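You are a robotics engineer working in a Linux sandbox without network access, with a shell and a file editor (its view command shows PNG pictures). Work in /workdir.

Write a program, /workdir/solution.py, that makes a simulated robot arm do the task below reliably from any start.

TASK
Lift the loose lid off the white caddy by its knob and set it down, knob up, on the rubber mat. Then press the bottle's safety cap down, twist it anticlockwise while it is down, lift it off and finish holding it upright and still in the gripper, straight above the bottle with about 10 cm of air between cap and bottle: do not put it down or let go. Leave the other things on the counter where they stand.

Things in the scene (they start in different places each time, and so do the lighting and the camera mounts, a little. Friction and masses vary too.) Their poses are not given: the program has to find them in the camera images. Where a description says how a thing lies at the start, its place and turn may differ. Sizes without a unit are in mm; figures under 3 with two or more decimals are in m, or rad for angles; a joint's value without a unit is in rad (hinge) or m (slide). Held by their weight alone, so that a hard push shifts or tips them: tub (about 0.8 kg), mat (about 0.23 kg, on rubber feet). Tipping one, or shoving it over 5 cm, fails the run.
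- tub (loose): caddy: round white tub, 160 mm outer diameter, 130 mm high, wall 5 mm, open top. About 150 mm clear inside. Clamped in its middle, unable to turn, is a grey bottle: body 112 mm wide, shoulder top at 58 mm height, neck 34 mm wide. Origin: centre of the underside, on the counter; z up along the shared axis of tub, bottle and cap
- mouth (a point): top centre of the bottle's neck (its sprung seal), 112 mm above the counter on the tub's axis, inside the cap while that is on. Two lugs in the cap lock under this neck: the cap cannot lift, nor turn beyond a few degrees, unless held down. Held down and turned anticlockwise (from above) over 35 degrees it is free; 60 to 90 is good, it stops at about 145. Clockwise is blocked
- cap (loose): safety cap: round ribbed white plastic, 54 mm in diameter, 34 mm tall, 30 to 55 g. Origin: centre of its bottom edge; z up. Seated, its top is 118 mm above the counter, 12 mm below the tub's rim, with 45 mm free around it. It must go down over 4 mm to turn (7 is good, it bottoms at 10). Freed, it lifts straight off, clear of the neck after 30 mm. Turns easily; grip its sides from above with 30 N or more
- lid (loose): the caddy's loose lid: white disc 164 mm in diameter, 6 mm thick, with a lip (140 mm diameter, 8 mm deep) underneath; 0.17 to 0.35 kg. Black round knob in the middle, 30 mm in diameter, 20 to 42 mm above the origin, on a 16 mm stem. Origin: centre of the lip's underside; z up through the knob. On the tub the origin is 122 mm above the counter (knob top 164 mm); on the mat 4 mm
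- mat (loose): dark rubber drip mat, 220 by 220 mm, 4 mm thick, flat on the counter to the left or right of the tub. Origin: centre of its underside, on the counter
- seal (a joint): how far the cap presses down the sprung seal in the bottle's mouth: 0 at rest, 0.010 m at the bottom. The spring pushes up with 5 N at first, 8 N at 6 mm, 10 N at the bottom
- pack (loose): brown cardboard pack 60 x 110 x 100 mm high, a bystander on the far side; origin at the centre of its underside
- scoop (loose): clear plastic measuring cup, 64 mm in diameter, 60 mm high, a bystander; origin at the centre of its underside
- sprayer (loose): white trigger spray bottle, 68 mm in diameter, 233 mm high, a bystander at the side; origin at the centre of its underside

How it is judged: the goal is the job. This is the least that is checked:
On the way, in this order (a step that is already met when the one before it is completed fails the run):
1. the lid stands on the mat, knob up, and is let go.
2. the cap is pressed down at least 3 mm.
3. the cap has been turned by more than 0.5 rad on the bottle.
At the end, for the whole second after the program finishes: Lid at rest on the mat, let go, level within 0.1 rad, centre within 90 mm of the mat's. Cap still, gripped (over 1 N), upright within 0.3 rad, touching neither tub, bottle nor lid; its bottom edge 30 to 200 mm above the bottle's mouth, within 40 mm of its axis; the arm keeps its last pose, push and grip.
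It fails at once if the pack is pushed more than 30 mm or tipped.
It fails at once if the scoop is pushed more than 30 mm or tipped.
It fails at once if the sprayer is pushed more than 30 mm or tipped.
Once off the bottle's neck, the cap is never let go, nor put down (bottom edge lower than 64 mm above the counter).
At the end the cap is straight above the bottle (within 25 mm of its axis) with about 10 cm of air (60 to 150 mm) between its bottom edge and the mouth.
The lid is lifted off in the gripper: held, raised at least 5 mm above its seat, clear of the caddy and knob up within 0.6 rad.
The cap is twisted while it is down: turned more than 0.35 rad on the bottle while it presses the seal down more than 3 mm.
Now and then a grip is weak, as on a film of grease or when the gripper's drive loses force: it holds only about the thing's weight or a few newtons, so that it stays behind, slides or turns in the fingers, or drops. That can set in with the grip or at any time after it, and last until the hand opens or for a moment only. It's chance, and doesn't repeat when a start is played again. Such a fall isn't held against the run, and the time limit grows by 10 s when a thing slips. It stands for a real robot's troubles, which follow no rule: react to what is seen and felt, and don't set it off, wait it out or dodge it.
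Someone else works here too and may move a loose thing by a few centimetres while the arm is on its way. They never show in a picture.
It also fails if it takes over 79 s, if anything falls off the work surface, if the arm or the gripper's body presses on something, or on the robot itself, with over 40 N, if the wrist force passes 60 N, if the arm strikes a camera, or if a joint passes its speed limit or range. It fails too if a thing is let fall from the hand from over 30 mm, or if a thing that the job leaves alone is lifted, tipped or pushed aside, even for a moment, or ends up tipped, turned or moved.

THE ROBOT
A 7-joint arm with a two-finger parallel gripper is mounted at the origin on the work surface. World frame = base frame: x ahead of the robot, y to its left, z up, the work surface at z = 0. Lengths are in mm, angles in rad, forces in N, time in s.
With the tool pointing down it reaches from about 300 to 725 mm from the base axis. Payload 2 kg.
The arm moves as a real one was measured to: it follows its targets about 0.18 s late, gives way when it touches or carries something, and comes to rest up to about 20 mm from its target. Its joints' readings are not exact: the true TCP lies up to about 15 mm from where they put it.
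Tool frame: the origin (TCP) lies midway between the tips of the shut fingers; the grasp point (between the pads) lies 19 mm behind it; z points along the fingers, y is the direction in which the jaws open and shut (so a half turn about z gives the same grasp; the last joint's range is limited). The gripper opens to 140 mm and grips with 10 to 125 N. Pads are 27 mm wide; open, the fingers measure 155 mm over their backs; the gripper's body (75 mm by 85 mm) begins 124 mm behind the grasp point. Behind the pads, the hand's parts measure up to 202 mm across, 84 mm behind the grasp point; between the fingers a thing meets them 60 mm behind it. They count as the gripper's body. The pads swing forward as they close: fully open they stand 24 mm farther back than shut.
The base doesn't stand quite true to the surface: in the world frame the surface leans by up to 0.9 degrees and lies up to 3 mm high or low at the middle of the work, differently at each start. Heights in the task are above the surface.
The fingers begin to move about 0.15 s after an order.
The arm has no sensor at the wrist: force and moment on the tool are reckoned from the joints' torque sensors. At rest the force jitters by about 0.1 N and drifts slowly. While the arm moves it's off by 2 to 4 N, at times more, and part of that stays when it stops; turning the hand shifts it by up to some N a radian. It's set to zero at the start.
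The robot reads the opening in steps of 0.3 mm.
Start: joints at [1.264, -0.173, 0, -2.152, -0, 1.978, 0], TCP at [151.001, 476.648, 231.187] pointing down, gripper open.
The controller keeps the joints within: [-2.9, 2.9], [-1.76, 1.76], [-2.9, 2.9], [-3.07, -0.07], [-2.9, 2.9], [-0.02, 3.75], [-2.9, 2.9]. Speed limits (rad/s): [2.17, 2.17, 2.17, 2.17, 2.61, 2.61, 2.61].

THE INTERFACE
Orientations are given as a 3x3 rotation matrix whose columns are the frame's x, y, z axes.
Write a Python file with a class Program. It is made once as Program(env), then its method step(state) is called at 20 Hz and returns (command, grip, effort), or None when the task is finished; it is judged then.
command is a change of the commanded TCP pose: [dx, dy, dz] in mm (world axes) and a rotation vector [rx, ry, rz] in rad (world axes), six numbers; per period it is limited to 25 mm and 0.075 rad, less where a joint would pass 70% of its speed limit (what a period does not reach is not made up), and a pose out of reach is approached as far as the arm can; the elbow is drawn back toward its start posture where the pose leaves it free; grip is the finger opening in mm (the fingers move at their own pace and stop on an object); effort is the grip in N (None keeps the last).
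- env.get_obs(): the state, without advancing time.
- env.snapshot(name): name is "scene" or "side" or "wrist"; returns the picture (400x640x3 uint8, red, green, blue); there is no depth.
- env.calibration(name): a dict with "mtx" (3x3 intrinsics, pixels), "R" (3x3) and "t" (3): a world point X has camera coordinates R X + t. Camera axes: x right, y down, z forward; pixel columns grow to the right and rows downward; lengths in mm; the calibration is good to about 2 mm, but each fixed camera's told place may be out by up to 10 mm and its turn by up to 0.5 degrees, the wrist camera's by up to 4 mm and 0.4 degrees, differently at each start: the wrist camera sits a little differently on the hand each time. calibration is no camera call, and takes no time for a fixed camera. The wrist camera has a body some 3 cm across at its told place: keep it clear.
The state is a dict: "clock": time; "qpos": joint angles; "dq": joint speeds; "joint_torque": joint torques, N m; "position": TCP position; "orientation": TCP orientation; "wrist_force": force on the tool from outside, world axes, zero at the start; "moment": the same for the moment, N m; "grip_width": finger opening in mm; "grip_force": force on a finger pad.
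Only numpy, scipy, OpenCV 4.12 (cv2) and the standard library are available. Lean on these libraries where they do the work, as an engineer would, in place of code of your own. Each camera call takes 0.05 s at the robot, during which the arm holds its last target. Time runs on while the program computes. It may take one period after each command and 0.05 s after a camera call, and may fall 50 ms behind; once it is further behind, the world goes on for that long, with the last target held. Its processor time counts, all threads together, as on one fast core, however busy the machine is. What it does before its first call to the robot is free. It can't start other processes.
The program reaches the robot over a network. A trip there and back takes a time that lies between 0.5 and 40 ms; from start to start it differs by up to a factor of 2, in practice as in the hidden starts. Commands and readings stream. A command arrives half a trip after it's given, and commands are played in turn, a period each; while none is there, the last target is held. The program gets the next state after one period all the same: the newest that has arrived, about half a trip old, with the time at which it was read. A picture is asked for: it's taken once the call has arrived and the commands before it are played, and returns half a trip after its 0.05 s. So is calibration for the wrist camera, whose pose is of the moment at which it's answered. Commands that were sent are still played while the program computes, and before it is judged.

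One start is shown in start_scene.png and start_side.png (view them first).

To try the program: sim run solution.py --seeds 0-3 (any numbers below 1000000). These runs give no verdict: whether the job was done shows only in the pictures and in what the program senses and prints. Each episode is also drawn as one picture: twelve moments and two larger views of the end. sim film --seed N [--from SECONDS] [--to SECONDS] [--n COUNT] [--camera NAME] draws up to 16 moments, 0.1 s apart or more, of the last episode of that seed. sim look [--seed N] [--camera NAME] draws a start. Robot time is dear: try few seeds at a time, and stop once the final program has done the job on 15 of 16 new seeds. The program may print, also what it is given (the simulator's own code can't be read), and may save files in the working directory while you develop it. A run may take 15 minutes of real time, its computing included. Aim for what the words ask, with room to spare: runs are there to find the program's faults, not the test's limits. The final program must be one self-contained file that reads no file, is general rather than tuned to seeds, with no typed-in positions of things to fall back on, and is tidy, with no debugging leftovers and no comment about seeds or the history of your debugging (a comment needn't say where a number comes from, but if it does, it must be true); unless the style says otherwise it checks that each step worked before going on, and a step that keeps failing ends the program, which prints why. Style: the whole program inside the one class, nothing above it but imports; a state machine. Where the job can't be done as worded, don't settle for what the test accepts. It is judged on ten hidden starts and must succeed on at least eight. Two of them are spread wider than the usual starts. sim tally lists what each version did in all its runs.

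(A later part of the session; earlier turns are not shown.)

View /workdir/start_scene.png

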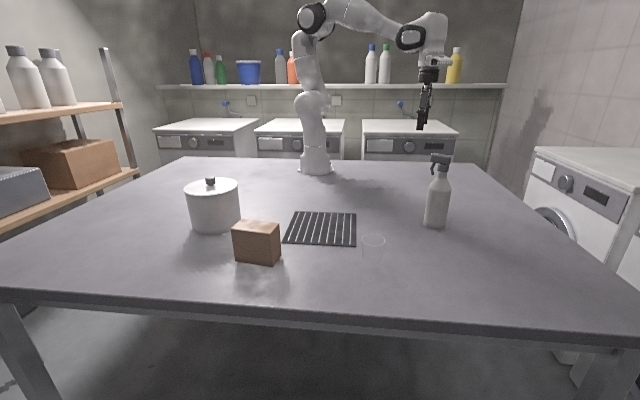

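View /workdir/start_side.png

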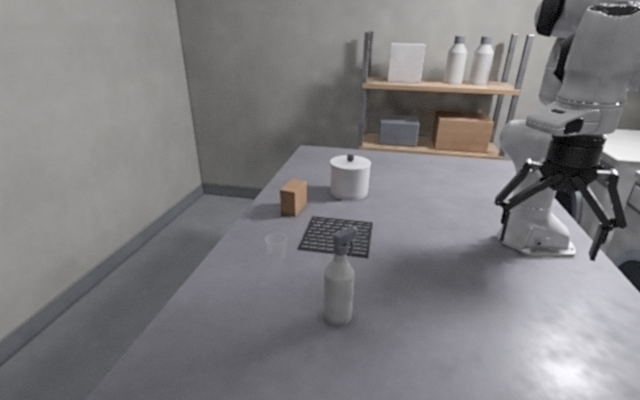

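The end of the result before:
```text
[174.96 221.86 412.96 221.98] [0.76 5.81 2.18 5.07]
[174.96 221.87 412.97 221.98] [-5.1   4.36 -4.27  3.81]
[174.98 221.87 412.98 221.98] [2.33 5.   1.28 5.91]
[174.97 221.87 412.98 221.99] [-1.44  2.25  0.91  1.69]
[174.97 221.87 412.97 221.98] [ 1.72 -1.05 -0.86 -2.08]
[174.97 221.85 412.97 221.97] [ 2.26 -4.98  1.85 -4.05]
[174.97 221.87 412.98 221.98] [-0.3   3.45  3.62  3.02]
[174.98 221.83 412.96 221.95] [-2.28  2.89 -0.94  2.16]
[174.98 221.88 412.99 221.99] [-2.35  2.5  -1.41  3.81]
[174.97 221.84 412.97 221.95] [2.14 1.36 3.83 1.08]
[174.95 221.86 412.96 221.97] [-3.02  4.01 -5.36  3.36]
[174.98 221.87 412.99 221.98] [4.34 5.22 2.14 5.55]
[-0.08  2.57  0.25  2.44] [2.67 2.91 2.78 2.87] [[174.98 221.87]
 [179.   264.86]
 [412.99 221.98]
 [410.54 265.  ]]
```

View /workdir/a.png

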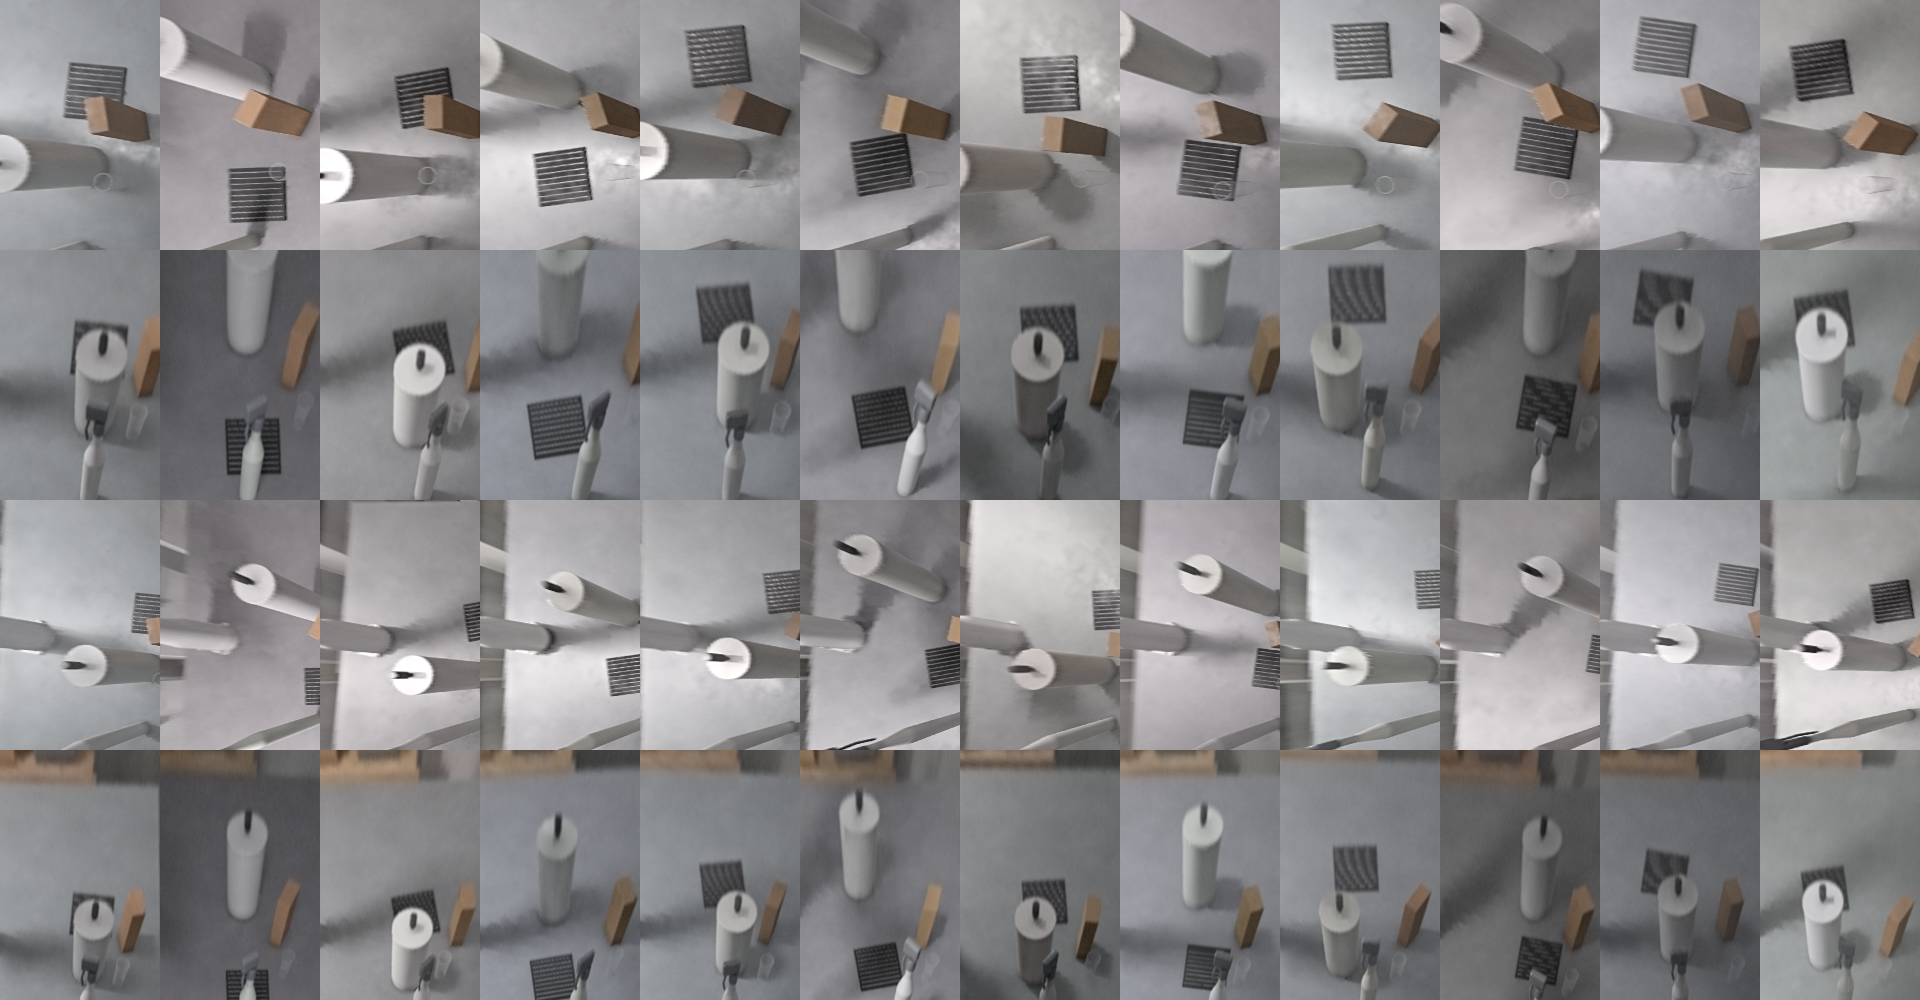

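```bash
cd /workdir; cat > draft.py <<'E'
from collections import deque

import cv2
import numpy as np
from scipy.spatial.transform import Rotation


class Program:
    DT = 0.05
    LAG = 4
    UP = np.array([0.0, 0.0, 1.0])

    def __init__(self, env):
        cv2.setNumThreads(1)
        self.env = env
        self.task = None
        self.opening, self.effort = 140.0, 40.0

    def step(self, state):
        self.obs = state
        self.pos = np.array(state["position"], float)
        self.rot = Rotation.from_matrix(state["orientation"])
        if self.task is None:
            self.ref_pos, self.ref_rot = self.pos, self.rot
            self.cmd_pos, self.cmd_rot = self.pos, self.rot
            self.trim = np.zeros(6)
            self.trim_axes = np.ones(6)
            self.past = deque([(self.pos, self.rot)] * self.LAG, maxlen=self.LAG)
            self.task = self.run()
        try:
            next(self.task)
        except StopIteration:
            return None
        return self.servo(), self.opening, self.effort

    def servo(self):
        pos, rot = self.past[0]
        error = np.r_[pos - self.pos, (rot * self.rot.inv()).as_rotvec()]
        limit = np.repeat([6.0, 0.02], 3)
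        self.trim += 0.12 * self.trim_axes * np.clip(error, -limit, limit)
        self.trim = np.clip(self.trim, -4 * limit, 4 * limit)
        self.past.append((self.ref_pos, self.ref_rot))
        move = self.ref_pos + self.trim[:3] - self.cmd_pos
        turn = (Rotation.from_rotvec(self.trim[3:]) * self.ref_rot * self.cmd_rot.inv()).as_rotvec()
        move *= min(1.0, 24.0 / (np.linalg.norm(move) + 1e-9))
        turn *= min(1.0, 0.07 / (np.linalg.norm(turn) + 1e-9))
        self.cmd_pos = self.cmd_pos + move
        self.cmd_rot = Rotation.from_rotvec(turn) * self.cmd_rot
        return np.r_[move, turn]

    @staticmethod
    def down(yaw, pitch=0.0):
        return Rotation.from_euler("ZYX", [yaw, -pitch, np.pi])

    def wait(self, seconds):
        for _ in range(round(seconds / self.DT)):
            yield

    def move(self, pos, rot=None, speed=300.0, spin=0.8, until=None):
        start, start_rot = self.ref_pos, self.ref_rot
        shift = np.asarray(pos, float) - start
        turn = np.zeros(3) if rot is None else (rot * start_rot.inv()).as_rotvec()
        length = np.linalg.norm(shift)
        seconds = max(1.57 * length / speed, 1.57 * np.linalg.norm(turn) / spin, np.sqrt(length / 150.0), 0.2)
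        n = int(np.ceil(seconds / self.DT))
        for s in (1 - np.cos(np.pi * np.arange(1, n + 1) / n)) / 2:
            if until and until():
                return False
            self.ref_pos = start + s * shift
            self.ref_rot = Rotation.from_rotvec(s * turn) * start_rot
            yield
        return True

    def settle(self, tolerance=3.0, timeout=1.5):
        yield from self.wait(0.25)
        for _ in range(round(timeout / self.DT)):
            if np.linalg.norm(self.ref_pos - self.pos) < tolerance and np.abs(self.obs["dq"]).max() < 0.05:
                break
            yield

    def look(self):
        image = self.env.snapshot("wrist")
        cal = self.env.calibration("wrist")
        self.gray = cv2.cvtColor(image, cv2.COLOR_RGB2GRAY).astype(np.float32)
        self.K, self.cam_rot = np.array(cal["mtx"]), np.array(cal["R"])
        self.eye = -(self.cam_rot.T @ (cal["t"] + self.mount))

    def project(self, points):
        p = (np.asarray(points) - self.eye) @ (self.K @ self.cam_rot).T
        return p[..., :2] / p[..., 2:]

    def on_plane(self, pixel, z):
        ray = np.linalg.solve(self.K @ self.cam_rot, np.r_[pixel, 1.0])
        return self.eye + ray * (z - self.eye[2]) / ray[2]

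    def calibrate(self):
        self.mount = np.zeros(3)
        self.look()
        tips = self.pos + self.rot.apply([[-13.1, 70, -24], [-13.1, -70, -24]])
        rows, rhs = [], []
        for tip, inward in zip(tips, (1, -1)):
            u, v = np.round(self.project(tip)).astype(int) - 16
            patch = cv2.GaussianBlur(self.gray[v:v + 33, u:u + 33], (0, 0), 0.7).astype(np.uint8)
            ys, xs = np.nonzero(cv2.threshold(patch, 0, 1, cv2.THRESH_BINARY_INV | cv2.THRESH_OTSU)[1])
            i = np.argmax(inward * xs - ys)
            corner = cv2.cornerSubPix(self.gray, np.float32([[[u + xs[i], v + ys[i]]]]), (4, 4), (-1, -1), (3, 20, 0.01))[0, 0]
            x, y, _ = np.linalg.solve(self.K, np.r_[corner, 1.0])
            a = np.array([[1, 0, -x], [0, 1, -y]])
            rows.append(a)
            rhs.append(-a @ self.cam_rot @ (tip - self.eye))
        self.mount = np.linalg.lstsq(np.vstack(rows), np.hstack(rhs), rcond=None)[0]
        print('mount',self.mount)

    def knob(self,z,near=None):
        g=cv2.GaussianBlur(self.gray,(0,0),1)
        k=int(60*350/(self.eye[2]-z))|1
        bg=cv2.morphologyEx(g,cv2.MORPH_CLOSE,np.ones((k,k),'u1'))
        n,lab,st,ce=cv2.connectedComponentsWithStats((g<0.55*bg).astype('u1'))
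        a=np.pi*(16*350/(self.eye[2]-z))**2
        c=[(abs(np.log(s[4]/a))+2*abs(.78-s[4]/s[2]/s[3])+abs(np.log(s[2]/s[3])),tuple(p)) for s,p in zip(st[1:],ce[1:])]
        return self.on_plane(min(c)[1],z)

    def run(self):
        self.calibrate()
        yield from self.move(self.pos+[60,-60,150])
        yield from self.move([540,0,440],self.down(0,.25),speed=400,spin=1.0)
        yield from self.settle(6)
        self.look()
        k=self.knob(154); print(k)
        g=cv2.morphologyEx(self.gray,cv2.MORPH_OPEN,np.ones((7,7),'u1'))[:215]
        n,lab,st,ce=cv2.connectedComponentsWithStats((g<0.62*np.median(g)).astype('u1'))
        mat=self.on_plane(ce[1+np.argmax(st[1:,4])],4); print(mat)
        self.opening=80
        R=self.down(np.arctan2(k[1],k[0]))
        yield from self.move(k+[30,0,120],R); yield from self.settle(); self.look()
        k=self.knob(154); print(k)
        yield from self.move(k+[0,0,40],R); yield from self.settle(); self.look()
        k=self.knob(154); print(k)
        yield from self.move(k+[0,0,-12],R,speed=80); yield from self.settle(1.5); self.look()
        self.opening=0
        yield from self.wait(1); self.look()
        yield from self.move(k+[0,0,30],R,speed=80); yield from self.settle(); self.look()
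        R2=self.down(np.arctan2(mat[1],mat[0]))
        yield from self.move(np.r_[mat[:2],184],R2); yield from self.settle(); self.look()
        yield from self.move(np.r_[mat[:2],50],R2); yield from self.settle(); self.look()
        f0=self.obs['wrist_force'][2]; self.trim_axes[2]=0
        for i in range(60):
            self.ref_pos=self.ref_pos-[0,0,1]
            yield
            if self.obs['wrist_force'][2]>f0+8: break
        yield from self.wait(.5); self.look()
        self.opening=80
        yield from self.wait(.6); self.trim_axes[2]=1
        yield from self.move(np.r_[mat[:2],220],R2); yield from self.settle(); self.look()
        yield from self.move(k+[30,0,80],R); yield from self.settle(); self.look()
        yield from self.move(k+[0,0,10],R); yield from self.settle(); self.look()
        yield from self.move(k+[0,0,-64],R,speed=80); yield from self.settle(1.5); self.look()
        self.opening=0; self.effort=60
        yield from self.wait(1); self.look()
        self.ref_pos=self.pos
        f0=self.obs['wrist_force'][2]; self.trim_axes[2]=0
        for i in range(60):
            self.ref_pos=self.ref_pos-[0,0,.7]
            yield
            if self.obs['wrist_force'][2]>f0+14: break
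        yield from self.wait(.5); self.look()
        yield from self.move(self.ref_pos,Rotation.from_rotvec([0,0,1.3])*R); yield from self.wait(.4); self.look()
        for i in range(50):
            self.ref_pos=self.ref_pos+[0,0,1]
            yield
        self.trim_axes[2]=1; self.look()
        yield from self.move(k+[0,0,64]); yield from self.settle(); self.look()
E
cat > wrap.txt <<'E'


import pickle as _pk, time as _tm
_Base = Program
class _Env:
    def __init__(s, env, rec): s.e=env; s.rec=rec
    def get_obs(s): return s.e.get_obs()
    def snapshot(s,n):
        s.im=s.e.snapshot(n); return s.im
    def calibration(s,n):
        c=s.e.calibration(n); p=s.rec
        p._shots.append(dict(im=s.im,cal=c,obs=p.obs,state=getattr(p,'state',''),mount=np.array(getattr(p,'mount',np.zeros(3))),lid=getattr(p,'lid',None),mat=getattr(p,'mat',None),cap=getattr(p,'cap',None))); return c
class Program(_Base):
    def __init__(s,env):
        np.set_printoptions(suppress=True,precision=1,linewidth=150)
        s._shots=[]; s._log=[]; s._last=None
        super().__init__(_Env(env,s))
        s._name='/workdir/d/run_%d.pkl'%(_tm.time()*1000); print(s._name)
    def _dump(s): _pk.dump((s._log,s._shots),open(s._name,'wb'))
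    def step(s,st):
        try: r=super().step(st)
        except Exception:
            s._dump(); raise
        n=getattr(s,'state','')
        if n!=s._last: print('%.1f %s'%(st['clock'],n),end=' | '); s._last=n
        s._log.append(dict(st,ref=s.ref_pos,cmd=s.cmd_pos,rerr=(s.ref_rot*s.rot.inv()).as_rotvec(),state=n,op=s.opening))
        if r is None or (st['clock']>77 and len(s._log)%60==0): s._dump()
        return r
E
cat > v.py <<'E'
import sys,pickle,glob,cv2,numpy as np
np.set_printoptions(suppress=True,precision=1,linewidth=200)
def load(k):
    f=sorted(glob.glob('d/run_*'))[int(k)] if len(k)<4 else glob.glob('d/run_*%s*'%k)[0]
    return pickle.load(open(f,'rb'))
def sheet(ims,n=4,s=.75,name='a.png'):
    ims=[cv2.resize(np.ascontiguousarray(i),None,fx=s,fy=s,interpolation=cv2.INTER_AREA) for i in ims]
    while len(ims)%n: ims.append(ims[0]*0)
    cv2.imwrite(name,np.vstack([np.hstack(ims[i:i+n]) for i in range(0,len(ims),n)])[...,::-1])
if __name__=='__main__':
    log,sh=load(sys.argv[2])
    if sys.argv[1]=='i':
        sheet([cv2.putText(s['im'].copy(),'%d %.1f %s'%(i,s['obs']['clock'],s['state']),(5,20),0,.6,(255,255,0),2) for i,s in enumerate(sh)])
    else:
        a,b,n=map(float,sys.argv[3:6])
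        for l in [l for l in log if a<=l['clock']<=b][::int(n)]:
            print('%.2f'%l['clock'],l['state'],'p',l['position'],'e',l['position']-l['ref'],'c',l['cmd']-l['position'],'r',(l['rerr']*1000).round(),'F',l['wrist_force'],'Mz %.2f t7 %.2f w %.1f g %.0f'%(l['moment'][2],l['joint_torque'][6],l['grip_width'],l['grip_force']))
E
cat draft.py wrap.txt > dev.py; sim run dev.py --seeds 0; python3 v.py i -1
```

View /workdir/a.png

```text
seed 0: ran (50.26 s)
  peaks (forces smoothed over 0.04 s; joint_speed as a share of its limit): {'wrist_N': 17.53, 'joint_speed': 0.35}
  printed:
    /workdir/d/run_1799215772535.pkl
    mount [ 0.9  2.7 -1.2]
    0.0  | [594.1 154.5 154. ]
    [ 605.4 -143.8    4. ]
    [588.6 158.2 154. ]
    [591.  160.5 154. ]
seed 0 drawn, picture: /workdir/pics/film_14_0.png
1 run
```

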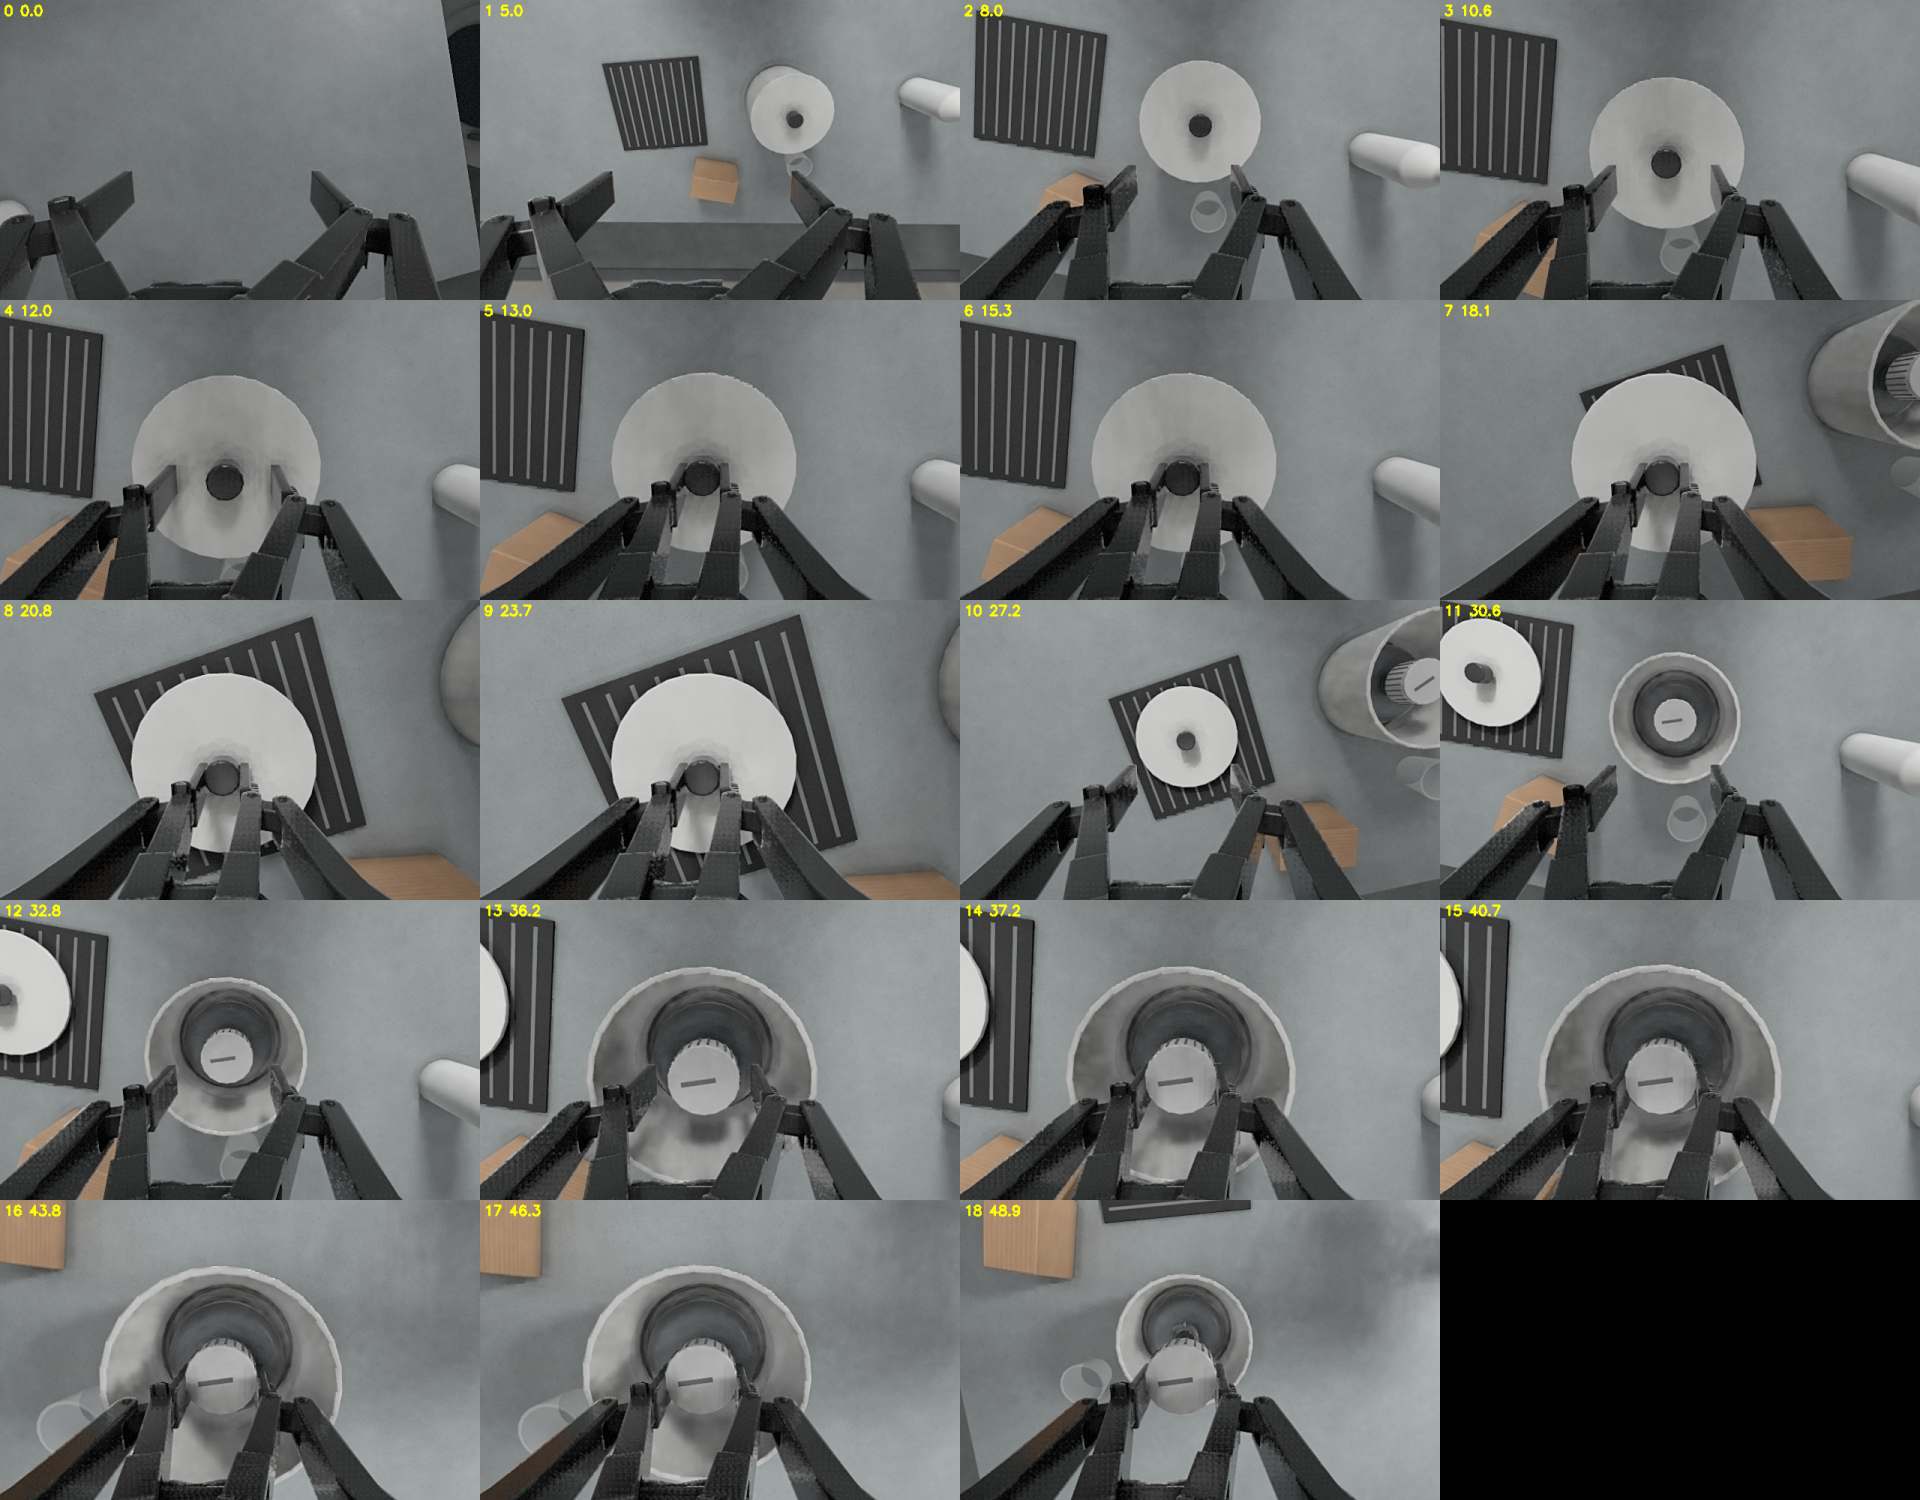

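```bash
cd /workdir; python3 v.py l -1 8 16 3;  python3 v.py l -1 19 24.5 2
```

```bash
cd /workdir; python3 v.py l -1 32.5 50 2
```

```text
8.09  p [621.  153.3 274.6] e [-1.7 -1.3  3.6] c [-8.6  3.4  0.7] r [  2. -10.  -0.] F [ 7.5 -3.9 -0.4] Mz -0.36 t7 -0.69 w 79.9 g 0
8.24  p [619.3 153.5 273.8] e [ 3.1 -1.9 17.6] c [-12.1   4.4 -13.4] r [  2. -12.  -1.] F [ 7.3 -4.5  0.4] Mz -0.31 t7 -0.62 w 79.9 g 0
8.39  p [615.9 153.9 267.5] e [ 9.6 -2.5 33.5] c [-17.1   5.5 -30.6] r [  2. -15.  -3.] F [ 5.8 -4.8  1.7] Mz -0.25 t7 -0.45 w 79.9 g 0
8.54  p [612.1 155.5 250. ] e [15.6 -1.9 38.3] c [-23.3   5.1 -37.5] r [ -1. -11.  -6.] F [ 6.4 -4.1  1.2] Mz -0.28 t7 -0.27 w 79.9 g 0
8.69  p [604.4 157.2 224.1] e [14.5 -0.9 27.1] c [-23.7   4.1 -28.4] r [ -3. -10. -11.] F [ 5.8 -4.8  0.3] Mz -0.25 t7 -0.13 w 79.9 g 0
8.84  p [593.8 157.9 199.5] e [ 5.2 -0.3  5.5] c [-15.8   3.5  -7.2] r [ -3. -11. -16.] F [ 5.8 -4.2 -0.5] Mz -0.27 t7 0.04 w 79.9 g 0
8.99  p [584.8 157.8 185.9] e [-3.8 -0.5 -8.1] c [-6.2  3.8  8.3] r [ -4. -12. -15.] F [ 5.5 -5.2 -0.5] Mz -0.26 t7 0.11 w 79.9 g 0
9.14  p [581.1 157.6 185.7] e [-7.5 -0.7 -8.3] c [-0.4  4.2 10.6] r [ -5.  -8. -10.] F [ 5.3 -5.4 -0.9] Mz -0.25 t7 -0.01 w 79.9 g 0
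9.29  p [581.4 157.8 190.6] e [-7.1 -0.4 -3.4] c [1.5 4.1 7.4] r [-7. -0. -4.] F [ 5.4 -5.4 -0.1] Mz -0.25 t7 0.05 w 79.9 g 0
9.44  p [582.  158.1 193.3] e [-6.6 -0.1 -0.7] c [3.1 3.9 5.2] r [-9.  4. -0.] F [ 5.3 -5.  -0.6] Mz -0.25 t7 0.09 w 79.9 g 0
9.59  p [582.  158.3 193.6] e [-6.6  0.1 -0.4] c [5.2 3.7 5.1] r [-9.  4.  2.] F [ 5.6 -5.3 -0.8] Mz -0.27 t7 0.10 w 79.9 g 0
9.74  p [582.1 158.5 193.7] e [-6.4  0.3 -0.3] c [7.3 3.4 5.1] r [-9.  5.  3.] F [ 5.5 -5.6 -1.1] Mz -0.26 t7 0.02 w 79.9 g 0
9.89  p [583.1 158.8 194.9] e [-5.4  0.6  0.9] c [8.3 3.  3.8] r [-10.   7.   3.] F [ 5.2 -5.9 -0.4] Mz -0.25 t7 0.03 w 79.9 g 0
10.04  p [584.9 159.3 196.4] e [-3.7  1.1  2.4] c [8.1 2.2 1.5] r [-11.  10.   3.] F [ 4.6 -5.9 -0.2] Mz -0.23 t7 0.09 w 79.9 g 0
10.19  p [587.3 160.  196.7] e [-1.3  1.7  2.7] c [6.5 0.9 0.3] r [-11.  12.   3.] F [ 5.2 -5.4  0.4] Mz -0.26 t7 0.04 w 79.9 g 0
10.34  p [589.6 160.6 195.4] e [1.  2.4 1.4] c [ 4.  -0.5  0.9] r [-11.  12.   3.] F [ 5.2 -5.7  0.5] Mz -0.25 t7 0.09 w 79.9 g 0
10.49  p [591.5 161.2 193.7] e [ 2.9  3.  -0.3] c [ 1.4 -2.1  2.5] r [-10.  11.   3.] F [ 5.3 -5.   0.3] Mz -0.25 t7 0.04 w 79.9 g 0
10.71  p [592.  160.7 192.4] e [ 3.3  2.5 -0.4] c [-0.3 -2.6  3. ] r [-7.  7.  1.] F [ 5.5 -5.   0.7] Mz -0.27 t7 0.08 w 79.9 g 0
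10.86  p [591.5 160.2 192.6] e [2.6 1.7 5.6] c [-0.7 -2.6 -2.5] r [-5.  5.  1.] F [ 5.5 -4.6  1.2] Mz -0.26 t7 0.06 w 79.9 g 0
11.01  p [591.2 159.7 191.5] e [ 1.8  0.8 14. ] c [ -0.8  -2.3 -11.1] r [-3.  3. -0.] F [ 5.8 -4.5  0.7] Mz -0.29 t7 0.01 w 79.9 g 0
11.16  p [590.1 159.2 186.6] e [ 0.2 -0.2 20.5] c [  0.3  -1.5 -19.3] r [ 0. -4. -1.] F [ 5.3 -4.8  0.1] Mz -0.24 t7 0.08 w 79.9 g 0
11.31  p [587.4 158.4 176.9] e [-3.  -1.5 21.9] c [  3.9  -0.1 -22.9] r [  5. -18.  -1.] F [ 4.9 -4.9 -0.1] Mz -0.21 t7 0.08 w 79.9 g 0
11.46  p [587.4 158.5 163.5] e [-3.4 -1.8 17. ] c [  5.3   0.6 -20. ] r [  6. -21.  -0.] F [ 5.9 -5.  -0.4] Mz -0.25 t7 0.09 w 79.9 g 0
11.61  p [588.6 159.1 149.8] e [-2.4 -1.4  7.6] c [  5.1   0.6 -11.4] r [  6. -18.   0.] F [ 5.4 -4.3  0.2] Mz -0.24 t7 0.10 w 79.9 g 0
11.76  p [589.8 159.4 141.3] e [-1.3 -1.1 -0.7] c [ 4.6  0.7 -2.6] r [  6. -12.   1.] F [ 3.2 -5.   6.6] Mz -0.33 t7 -0.12 w 79.9 g 3
11.91  p [591.7 160.4 141.4] e [ 0.7 -0.1 -0.6] c [ 2.5 -0.2 -2.5] r [ 5. -5.  1.] F [ 5.4 -5.2  1.6] Mz -0.32 t7 -0.02 w 79.9 g 1
12.12  p [592.5 160.6 141.3] e [ 1.5  0.1 -0.7] c [ 1.2 -0.5 -2.2] r [ 4. -2.  1.] F [ 5.2 -5.4  2.7] Mz -0.34 t7 -0.02 w 79.9 g 2
12.28  p [594.8 159.6 144.2] e [ 3.8 -0.8  2.2] c [-2.1  0.7 -5.3] r [6. 6. 0.] F [ 4.4 -3.9  5.1] Mz -0.23 t7 0.00 w 59.7 g 3
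12.43  p [595.7 161.1 147.2] e [4.7 0.6 5.2] c [-4.6 -0.8 -9.9] r [ 4. 12. -1.] F [ 5.9 -2.9 -0.9] Mz -0.27 t7 -0.00 w 27.7 g 40
12.57  p [595.5 161.2 147. ] e [4.5 0.8 5. ] c [ -6.   -1.2 -11.5] r [ 3. 12. -2.] F [ 5.4 -5.   6.4] Mz -0.26 t7 -0.05 w 27.7 g 41
12.72  p [595.5 161.2 147. ] e [4.5 0.8 5. ] c [ -7.6  -1.5 -13.3] r [ 4. 12. -2.] F [ 5.7 -4.8  7.1] Mz -0.27 t7 -0.07 w 27.7 g 41
12.88  p [595.4 161.2 146.9] e [4.4 0.8 4.9] c [ -9.2  -1.7 -15. ] r [ 3. 12. -2.] F [ 6.  -4.7  8. ] Mz -0.28 t7 -0.09 w 27.7 g 41
13.03  p [595.4 161.2 146.9] e [4.4 0.7 4.6] c [-10.7  -2.  -16.4] r [ 3. 12. -2.] F [ 6.4 -4.7  8.7] Mz -0.27 t7 -0.09 w 27.7 g 41
13.24  p [595.4 161.2 146.9] e [ 4.3  0.7 -0.6] c [-12.2  -2.3 -13. ] r [ 3. 13. -2.] F [ 6.9 -4.6  9.1] Mz -0.28 t7 -0.09 w 27.7 g 41
13.39  p [595.4 161.2 147. ] e [  4.4   0.8 -10.3] c [-13.8  -2.5  -4.5] r [ 3. 13. -2.] F [ 7.4 -4.4  7.2] Mz -0.27 t7 -0.05 w 27.7 g 41
13.54  p [595.4 161.2 147.1] e [  4.4   0.8 -21.6] c [-15.4  -2.8   8. ] r [ 3. 13. -2.] F [ 6.9 -4.2  3.3] Mz -0.26 t7 -0.11 w 27.7 g 40
13.69  p [593.6 160.7 147.3] e [  2.6   0.2 -31.2] c [-14.9  -2.5  19.8] r [ 5.  8. -2.] F [ 6.7 -4.4 -1.3] Mz -0.29 t7 -0.13 w 27.7 g 42
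13.84  p [588.6 159.3 149.6] e [ -2.4  -1.1 -34.1] c [-9.6 -0.9 24.8] r [ 7. -3. -1.] F [ 7.9 -4.  -4.3] Mz -0.31 t7 -0.15 w 27.7 g 40
13.99  p [586.3 158.4 155.9] e [ -4.7  -2.  -28.1] c [-5.9  0.7 20.9] r [ 8. -6. -1.] F [ 5.3 -3.6 -3.4] Mz -0.23 t7 -0.09 w 27.7 g 40
14.14  p [583.9 157.4 162.3] e [ -7.1  -3.1 -21.7] c [-1.3  2.8 16.8] r [  8. -10.   1.] F [ 5.3 -3.9 -3.9] Mz -0.24 t7 -0.12 w 27.7 g 40
14.29  p [584.7 157.7 165.5] e [ -6.3  -2.8 -18.5] c [ 0.   3.5 15.7] r [ 6. -7.  2.] F [ 5.  -4.4 -3.8] Mz -0.22 t7 -0.19 w 27.7 g 40
14.44  p [586.2 158.4 167.2] e [ -4.9  -2.  -16.8] c [ 0.5  3.6 16.1] r [ 4. -5.  3.] F [ 5.1 -5.1 -3.9] Mz -0.23 t7 -0.27 w 27.7 g 40
14.59  p [587.6 159.2 169.5] e [ -3.4  -1.3 -14.5] c [ 0.4  3.4 16. ] r [ 2. -2.  4.] F [ 4.8 -5.4 -4.2] Mz -0.22 t7 -0.25 w 27.7 g 40
14.74  p [589.  159.7 172.1] e [ -2.1  -0.8 -11.9] c [-0.   3.2 15.6] r [ 1. -0.  4.] F [ 5.1 -5.2 -4.4] Mz -0.23 t7 -0.30 w 27.7 g 40
14.89  p [589.9 160.  174.7] e [-1.1 -0.4 -9.3] c [-0.5  3.1 15.2] r [0. 1. 4.] F [ 5.5 -5.3 -4.1] Mz -0.26 t7 -0.36 w 27.7 g 40
15.04  p [590.6 160.2 177. ] e [-0.4 -0.2 -7. ] c [-0.9  3.  15. ] r [0. 1. 4.] F [ 5.3 -5.1 -4.2] Mz -0.25 t7 -0.43 w 27.7 g 40
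15.19  p [591.  160.3 179.1] e [-0.  -0.1 -4.9] c [-1.3  2.9 14.8] r [0. 1. 4.] F [ 5.1 -5.2 -3.7] Mz -0.23 t7 -0.47 w 27.7 g 40
15.34  p [591.3 160.5 181.1] e [ 0.3  0.7 -2.9] c [-1.6  2.1 14.1] r [0. 0. 3.] F [ 5.3 -5.5 -4. ] Mz -0.25 t7 -0.55 w 27.7 g 40
15.56  p [591.8 160.5 183.1] e [ 0.2 11.6 -0.9] c [-1.8 -8.8 12.6] r [  1.   0. -14.] F [ 4.9 -5.7 -4.1] Mz -0.23 t7 -0.45 w 27.7 g 40
15.71  p [592.2 157.8 183.2] e [-0.4 31.9 -0.8] c [ -1.5 -29.9  12.8] r [  1.  -1. -46.] F [ 6.1 -3.5 -3.3] Mz -0.30 t7 -0.47 w 27.7 g 40
15.86  p [594.8 144.7 183.2] e [ 0.6 51.9 -0.8] c [ -3.2 -52.   13.1] r [  1.  -3. -77.] F [ 4.4 -2.4 -3.3] Mz -0.22 t7 -0.50 w 27.7 g 40
19.02  p [ 602.9 -143.8   66.1] e [-2.5  0.  16.1] c [  6.6  -3.4 -16.2] r [ -1. -15.  -0.] F [ 6.9 -9.2 -3.6] Mz -0.48 t7 -0.26 w 27.7 g 40
19.12  p [ 602.4 -143.9   50. ] e [-3.1 -0.1  0. ] c [ 7.9 -3.2  0.4] r [  1. -14.  -0.] F [ 6.4 -8.4 -3.7] Mz -0.44 t7 -0.15 w 27.7 g 40
19.23  p [ 602.4 -143.9   41.3] e [-3.  -0.1 -8.7] c [ 8.6 -3.2 10.6] r [  1. -13.  -0.] F [ 6.3 -7.7 -4. ] Mz -0.43 t7 -0.18 w 27.7 g 40
19.32  p [ 603.3 -143.9   39.6] e [ -2.1  -0.1 -10.4] c [ 8.2 -3.2 13.7] r [  1. -10.   0.] F [ 5.4 -8.  -3.1] Mz -0.41 t7 -0.08 w 27.7 g 40
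19.43  p [ 605.1 -144.1   40.3] e [-0.4 -0.3 -9.7] c [ 6.7 -2.9 14.5] r [ 1. -5.  0.] F [ 5.6 -8.4 -3.7] Mz -0.41 t7 -0.05 w 27.7 g 40
19.52  p [ 606.1 -144.2   41. ] e [ 0.6 -0.4 -9. ] c [ 5.6 -2.7 15.1] r [ 1. -1.  1.] F [ 5.9 -8.3 -3.8] Mz -0.43 t7 -0.09 w 27.7 g 40
19.62  p [ 606.7 -144.1   42.2] e [ 1.2 -0.3 -7.8] c [ 4.7 -2.7 15.5] r [0. 1. 1.] F [ 6.3 -7.8 -3.6] Mz -0.44 t7 -0.17 w 27.7 g 40
19.73  p [ 607.4 -144.    43.6] e [ 1.9 -0.3 -6.4] c [ 3.6 -2.7 15.5] r [-0.  3.  1.] F [ 6.2 -8.  -3.2] Mz -0.44 t7 -0.19 w 27.7 g 40
19.82  p [ 608.1 -143.9   45.1] e [ 2.7 -0.1 -4.9] c [ 2.2 -2.8 15.2] r [-1.  6.  1.] F [ 6.  -8.4 -3.6] Mz -0.45 t7 -0.15 w 27.7 g 40
19.93  p [ 608.9 -143.8   46.7] e [ 3.4 -0.  -3.3] c [ 0.7 -2.9 14.6] r [-1.  8.  1.] F [ 6.1 -8.4 -3.3] Mz -0.46 t7 -0.15 w 27.7 g 40
20.02  p [ 609.5 -143.7   48. ] e [ 4.1  0.1 -2. ] c [-0.9 -3.  13.8] r [-2. 11.  1.] F [ 6.2 -8.1 -3.3] Mz -0.47 t7 -0.08 w 27.7 g 40
20.12  p [ 610.  -143.6   49. ] e [ 4.6  0.2 -1. ] c [-2.5 -3.1 13. ] r [-2. 12.  1.] F [ 6.  -7.8 -3.2] Mz -0.44 t7 -0.11 w 27.7 g 40
20.23  p [ 610.3 -143.8   49.7] e [ 4.9  0.  -0.3] c [-3.9 -3.  12.5] r [-1. 13.  1.] F [ 6.  -7.9 -3.4] Mz -0.45 t7 -0.08 w 27.7 g 40
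20.32  p [ 610.4 -144.    50. ] e [ 5.  -0.2  0. ] c [-5.2 -2.7 12.2] r [-0. 14.  1.] F [ 6.2 -8.  -3.4] Mz -0.45 t7 -0.15 w 27.7 g 40
20.43  p [ 610.3 -144.3   50.1] e [ 4.9 -0.5  0.1] c [-6.3 -2.4 12.1] r [ 1. 13.  1.] F [ 6.3 -8.2 -3.6] Mz -0.46 t7 -0.14 w 27.7 g 40
20.52  p [ 610.2 -144.5   50. ] e [ 4.8 -0.7  0. ] c [-7.4 -2.  12.1] r [ 2. 13.  0.] F [ 6.6 -8.2 -3.6] Mz -0.49 t7 -0.04 w 27.7 g 40
20.62  p [ 610.  -144.6   50. ] e [ 4.6 -0.8 -0. ] c [-8.3 -1.7 12.2] r [ 2. 12.  0.] F [ 6.8 -8.1 -3.6] Mz -0.48 t7 -0.21 w 27.7 g 40
20.73  p [ 609.2 -144.5   49.8] e [ 3.8 -0.7 -0.2] c [-8.5 -1.6 12.4] r [ 2. 10. -0.] F [ 7.2 -8.  -3.4] Mz -0.49 t7 -0.09 w 27.7 g 40
20.82  p [ 608.2 -144.3   49.6] e [ 2.8 -0.6  0.6] c [-8.2 -1.6 11.7] r [ 2.  7. -0.] F [ 7.  -8.3 -2.9] Mz -0.49 t7 -0.14 w 27.7 g 40
20.99  p [ 606.8 -144.1   49.5] e [ 1.4 -0.3  2.5] c [-7.2 -1.8  9.7] r [ 1.  3. -0.] F [ 6.8 -8.4 -3.1] Mz -0.49 t7 -0.14 w 27.7 g 40
21.09  p [ 606.5 -144.    49.4] e [ 1.1 -0.2  4.4] c [-7.1 -1.8  7.8] r [ 0.  3. -0.] F [ 7.  -8.5 -3. ] Mz -0.49 t7 -0.23 w 27.7 g 40
21.19  p [ 605.9 -143.9   49. ] e [ 0.5 -0.1  6. ] c [-6.7 -1.9  6.3] r [0. 2. 0.] F [ 7.  -8.4 -2.6] Mz -0.48 t7 -0.18 w 27.7 g 40
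21.29  p [ 604.7 -143.6   48. ] e [-0.7  0.2  7. ] c [-5.4 -2.2  5.2] r [-0. -1.  0.] F [ 6.8 -8.  -2.6] Mz -0.47 t7 -0.16 w 27.7 g 40
21.39  p [ 603.2 -143.2   46.8] e [-2.2  0.6  7.8] c [-3.5 -2.7  4.4] r [-1. -3.  0.] F [ 6.8 -8.3 -1.9] Mz -0.48 t7 -0.12 w 27.7 g 40
21.49  p [ 601.8 -142.9   45.7] e [-3.6  0.9  8.7] c [-1.3 -3.2  3.6] r [-2. -6.  0.] F [ 6.7 -7.7 -2.7] Mz -0.45 t7 -0.12 w 27.7 g 40
21.59  p [ 600.6 -142.6   44.7] e [-4.8  1.2  9.7] c [ 1.  -3.8  2.6] r [-2. -8.  0.] F [ 7.2 -8.  -3.3] Mz -0.49 t7 -0.18 w 27.7 g 40
21.69  p [ 599.6 -142.4   43.9] e [-5.8  1.4 10.9] c [ 3.4 -4.4  1.3] r [ -3. -10.   0.] F [ 7.  -8.  -3.3] Mz -0.47 t7 -0.18 w 27.7 g 40
21.79  p [ 598.9 -142.2   43.1] e [-6.6  1.6 12.1] c [ 5.5 -4.9  0.1] r [ -3. -12.   0.] F [ 7.3 -7.5 -3.1] Mz -0.46 t7 -0.17 w 27.7 g 40
21.89  p [ 598.3 -142.1   42. ] e [-7.1  1.7 13. ] c [ 7.5 -5.4 -0.7] r [ -4. -13.   0.] F [ 7.3 -8.2 -2.8] Mz -0.49 t7 -0.21 w 27.7 g 40
21.99  p [ 598.  -142.1   40.3] e [-7.4  1.7 13.3] c [ 9.3 -5.9 -1.1] r [ -4. -15.   0.] F [ 6.5 -7.8 -2.5] Mz -0.45 t7 -0.10 w 27.7 g 40
22.09  p [ 598.8 -142.3   38.4] e [-6.6  1.5 13.4] c [ 9.9 -6.  -1.1] r [ -3. -13.   0.] F [ 6.2 -7.9 -2.5] Mz -0.43 t7 -0.11 w 27.7 g 40
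22.19  p [ 600.  -142.7   36.2] e [-5.4  1.  13.2] c [10.  -5.8 -1. ] r [ -2. -10.   0.] F [ 6.3 -8.  -2.9] Mz -0.44 t7 -0.15 w 27.7 g 40
22.29  p [ 601.3 -143.2   34. ] e [-4.1  0.6 13. ] c [ 9.8 -5.6 -0.7] r [-1. -7.  0.] F [ 5.9 -7.8 -2.8] Mz -0.41 t7 -0.12 w 27.7 g 40
22.39  p [ 602.5 -143.5   31.8] e [-2.9  0.3 12.8] c [ 9.4 -5.4 -0.5] r [-1. -5.  0.] F [ 6.  -7.7 -2.7] Mz -0.41 t7 -0.10 w 27.7 g 40
22.49  p [ 603.4 -143.7   29.7] e [-2.   0.1 12.7] c [ 9.  -5.2 -0.4] r [ 0. -3.  0.] F [ 6.1 -7.9 -2.7] Mz -0.43 t7 -0.11 w 27.7 g 40
22.59  p [ 604.1 -143.7   27.6] e [-1.3  0.1 12.6] c [ 8.7 -5.2 -0.4] r [ 0. -1.  0.] F [ 6.1 -8.3 -2.5] Mz -0.44 t7 -0.15 w 27.7 g 40
22.69  p [ 604.2 -143.7   26.8] e [-1.2  0.1 13.8] c [ 8.9 -5.2 -1.6] r [ 1. -1.  1.] F [ 4.5 -8.1  1.2] Mz -0.49 t7 -0.17 w 27.7 g 42
22.79  p [ 604.3 -143.7   26.8] e [-1.1  0.1 15.8] c [ 9.1 -5.3 -3.6] r [ 1. -1.  1.] F [ 4.6 -7.9  1. ] Mz -0.48 t7 -0.12 w 27.7 g 42
22.89  p [ 604.3 -143.7   26.8] e [-1.1  0.1 17.8] c [ 9.4 -5.3 -5.6] r [ 1. -1.  1.] F [ 4.4 -7.7  1.5] Mz -0.49 t7 -0.21 w 27.7 g 42
22.99  p [ 604.3 -143.6   26.8] e [-1.1  0.1 19.8] c [ 9.6 -5.4 -7.5] r [ 1. -1.  1.] F [ 3.9 -7.7  2.5] Mz -0.51 t7 -0.12 w 27.7 g 43
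23.09  p [ 604.3 -143.6   26.7] e [-1.1  0.1 21.7] c [ 9.8 -5.4 -9.5] r [ 1. -1.  1.] F [ 3.5 -7.7  3.7] Mz -0.52 t7 -0.30 w 27.7 g 43
23.19  p [ 604.3 -143.6   26.6] e [-1.1  0.2 23.6] c [ 10.1  -5.5 -11.4] r [ 1. -1.  1.] F [ 2.9 -7.5  4.8] Mz -0.51 t7 -0.24 w 27.7 g 44
23.29  p [ 604.3 -143.6   26.6] e [-1.1  0.2 23.6] c [ 10.4  -5.5 -11.3] r [ 1. -1.  1.] F [ 2.4 -7.2  5.9] Mz -0.53 t7 -0.18 w 27.7 g 44
23.39  p [ 604.3 -143.6   26.5] e [-1.1  0.2 23.5] c [ 10.7  -5.6 -11.3] r [ 1. -1.  1.] F [ 2.2 -7.2  6.4] Mz -0.53 t7 -0.29 w 27.7 g 45
23.49  p [ 604.3 -143.6   26.5] e [-1.1  0.2 23.5] c [ 10.9  -5.6 -11.3] r [ 1. -1.  1.] F [ 2.2 -7.1  6.6] Mz -0.52 t7 -0.23 w 27.7 g 45
23.59  p [ 604.3 -143.6   26.5] e [-1.1  0.2 23.5] c [ 11.2  -5.7 -11.3] r [ 1. -1.  1.] F [ 2.1 -7.2  6.8] Mz -0.53 t7 -0.29 w 27.7 g 45
23.69  p [ 604.3 -143.6   26.5] e [-1.1  0.2 23.5] c [ 11.5  -5.7 -11.3] r [ 1. -1.  1.] F [ 1.9 -7.2  7. ] Mz -0.54 t7 -0.29 w 27.7 g 45
23.86  p [ 604.3 -143.6   26.5] e [-1.1  0.2 23.5] c [ 11.8  -5.7 -11.3] r [ 0. -1.  1.] F [ 1.9 -7.2  7.2] Mz -0.54 t7 -0.23 w 27.7 g 45
23.96  p [ 604.3 -143.6   26.5] e [-1.1  0.2 23.5] c [ 12.1  -5.8 -11.3] r [ 0. -1.  1.] F [ 1.9 -7.1  7.3] Mz -0.55 t7 -0.24 w 27.7 g 45
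24.06  p [ 607.  -144.    24.9] e [ 1.5 -0.2 21.9] c [ 9.2 -5.4 -9.7] r [2. 6. 1.] F [ 5.8 -3.3  8.4] Mz -0.56 t7 -0.23 w 47.8 g 5
24.16  p [ 609.2 -141.9   22.3] e [ 3.8  1.9 19.3] c [ 6.1 -7.9 -7. ] r [ 1. 10. -3.] F [ 7.  -8.5  0.5] Mz -0.50 t7 -0.26 w 72.9 g 0
24.26  p [ 610.3 -141.3   20.9] e [ 4.8  2.4 17.9] c [ 4.  -8.9 -5.6] r [ 1. 12. -3.] F [ 7.9 -8.9  0.9] Mz -0.51 t7 -0.26 w 79.9 g 0
24.36  p [ 610.3 -141.5   20.7] e [ 4.9  2.2 17.7] c [ 2.8 -9.3 -5.5] r [ 1. 12. -2.] F [ 6.5 -7.4  3.4] Mz -0.56 t7 -0.32 w 79.9 g 1
24.46  p [ 610.3 -141.6   20.7] e [ 4.8  2.2 14.3] c [ 1.7 -9.8 -3.5] r [ 1. 12. -2.] F [ 6.5 -7.3  3.8] Mz -0.56 t7 -0.30 w 79.9 g 2
```

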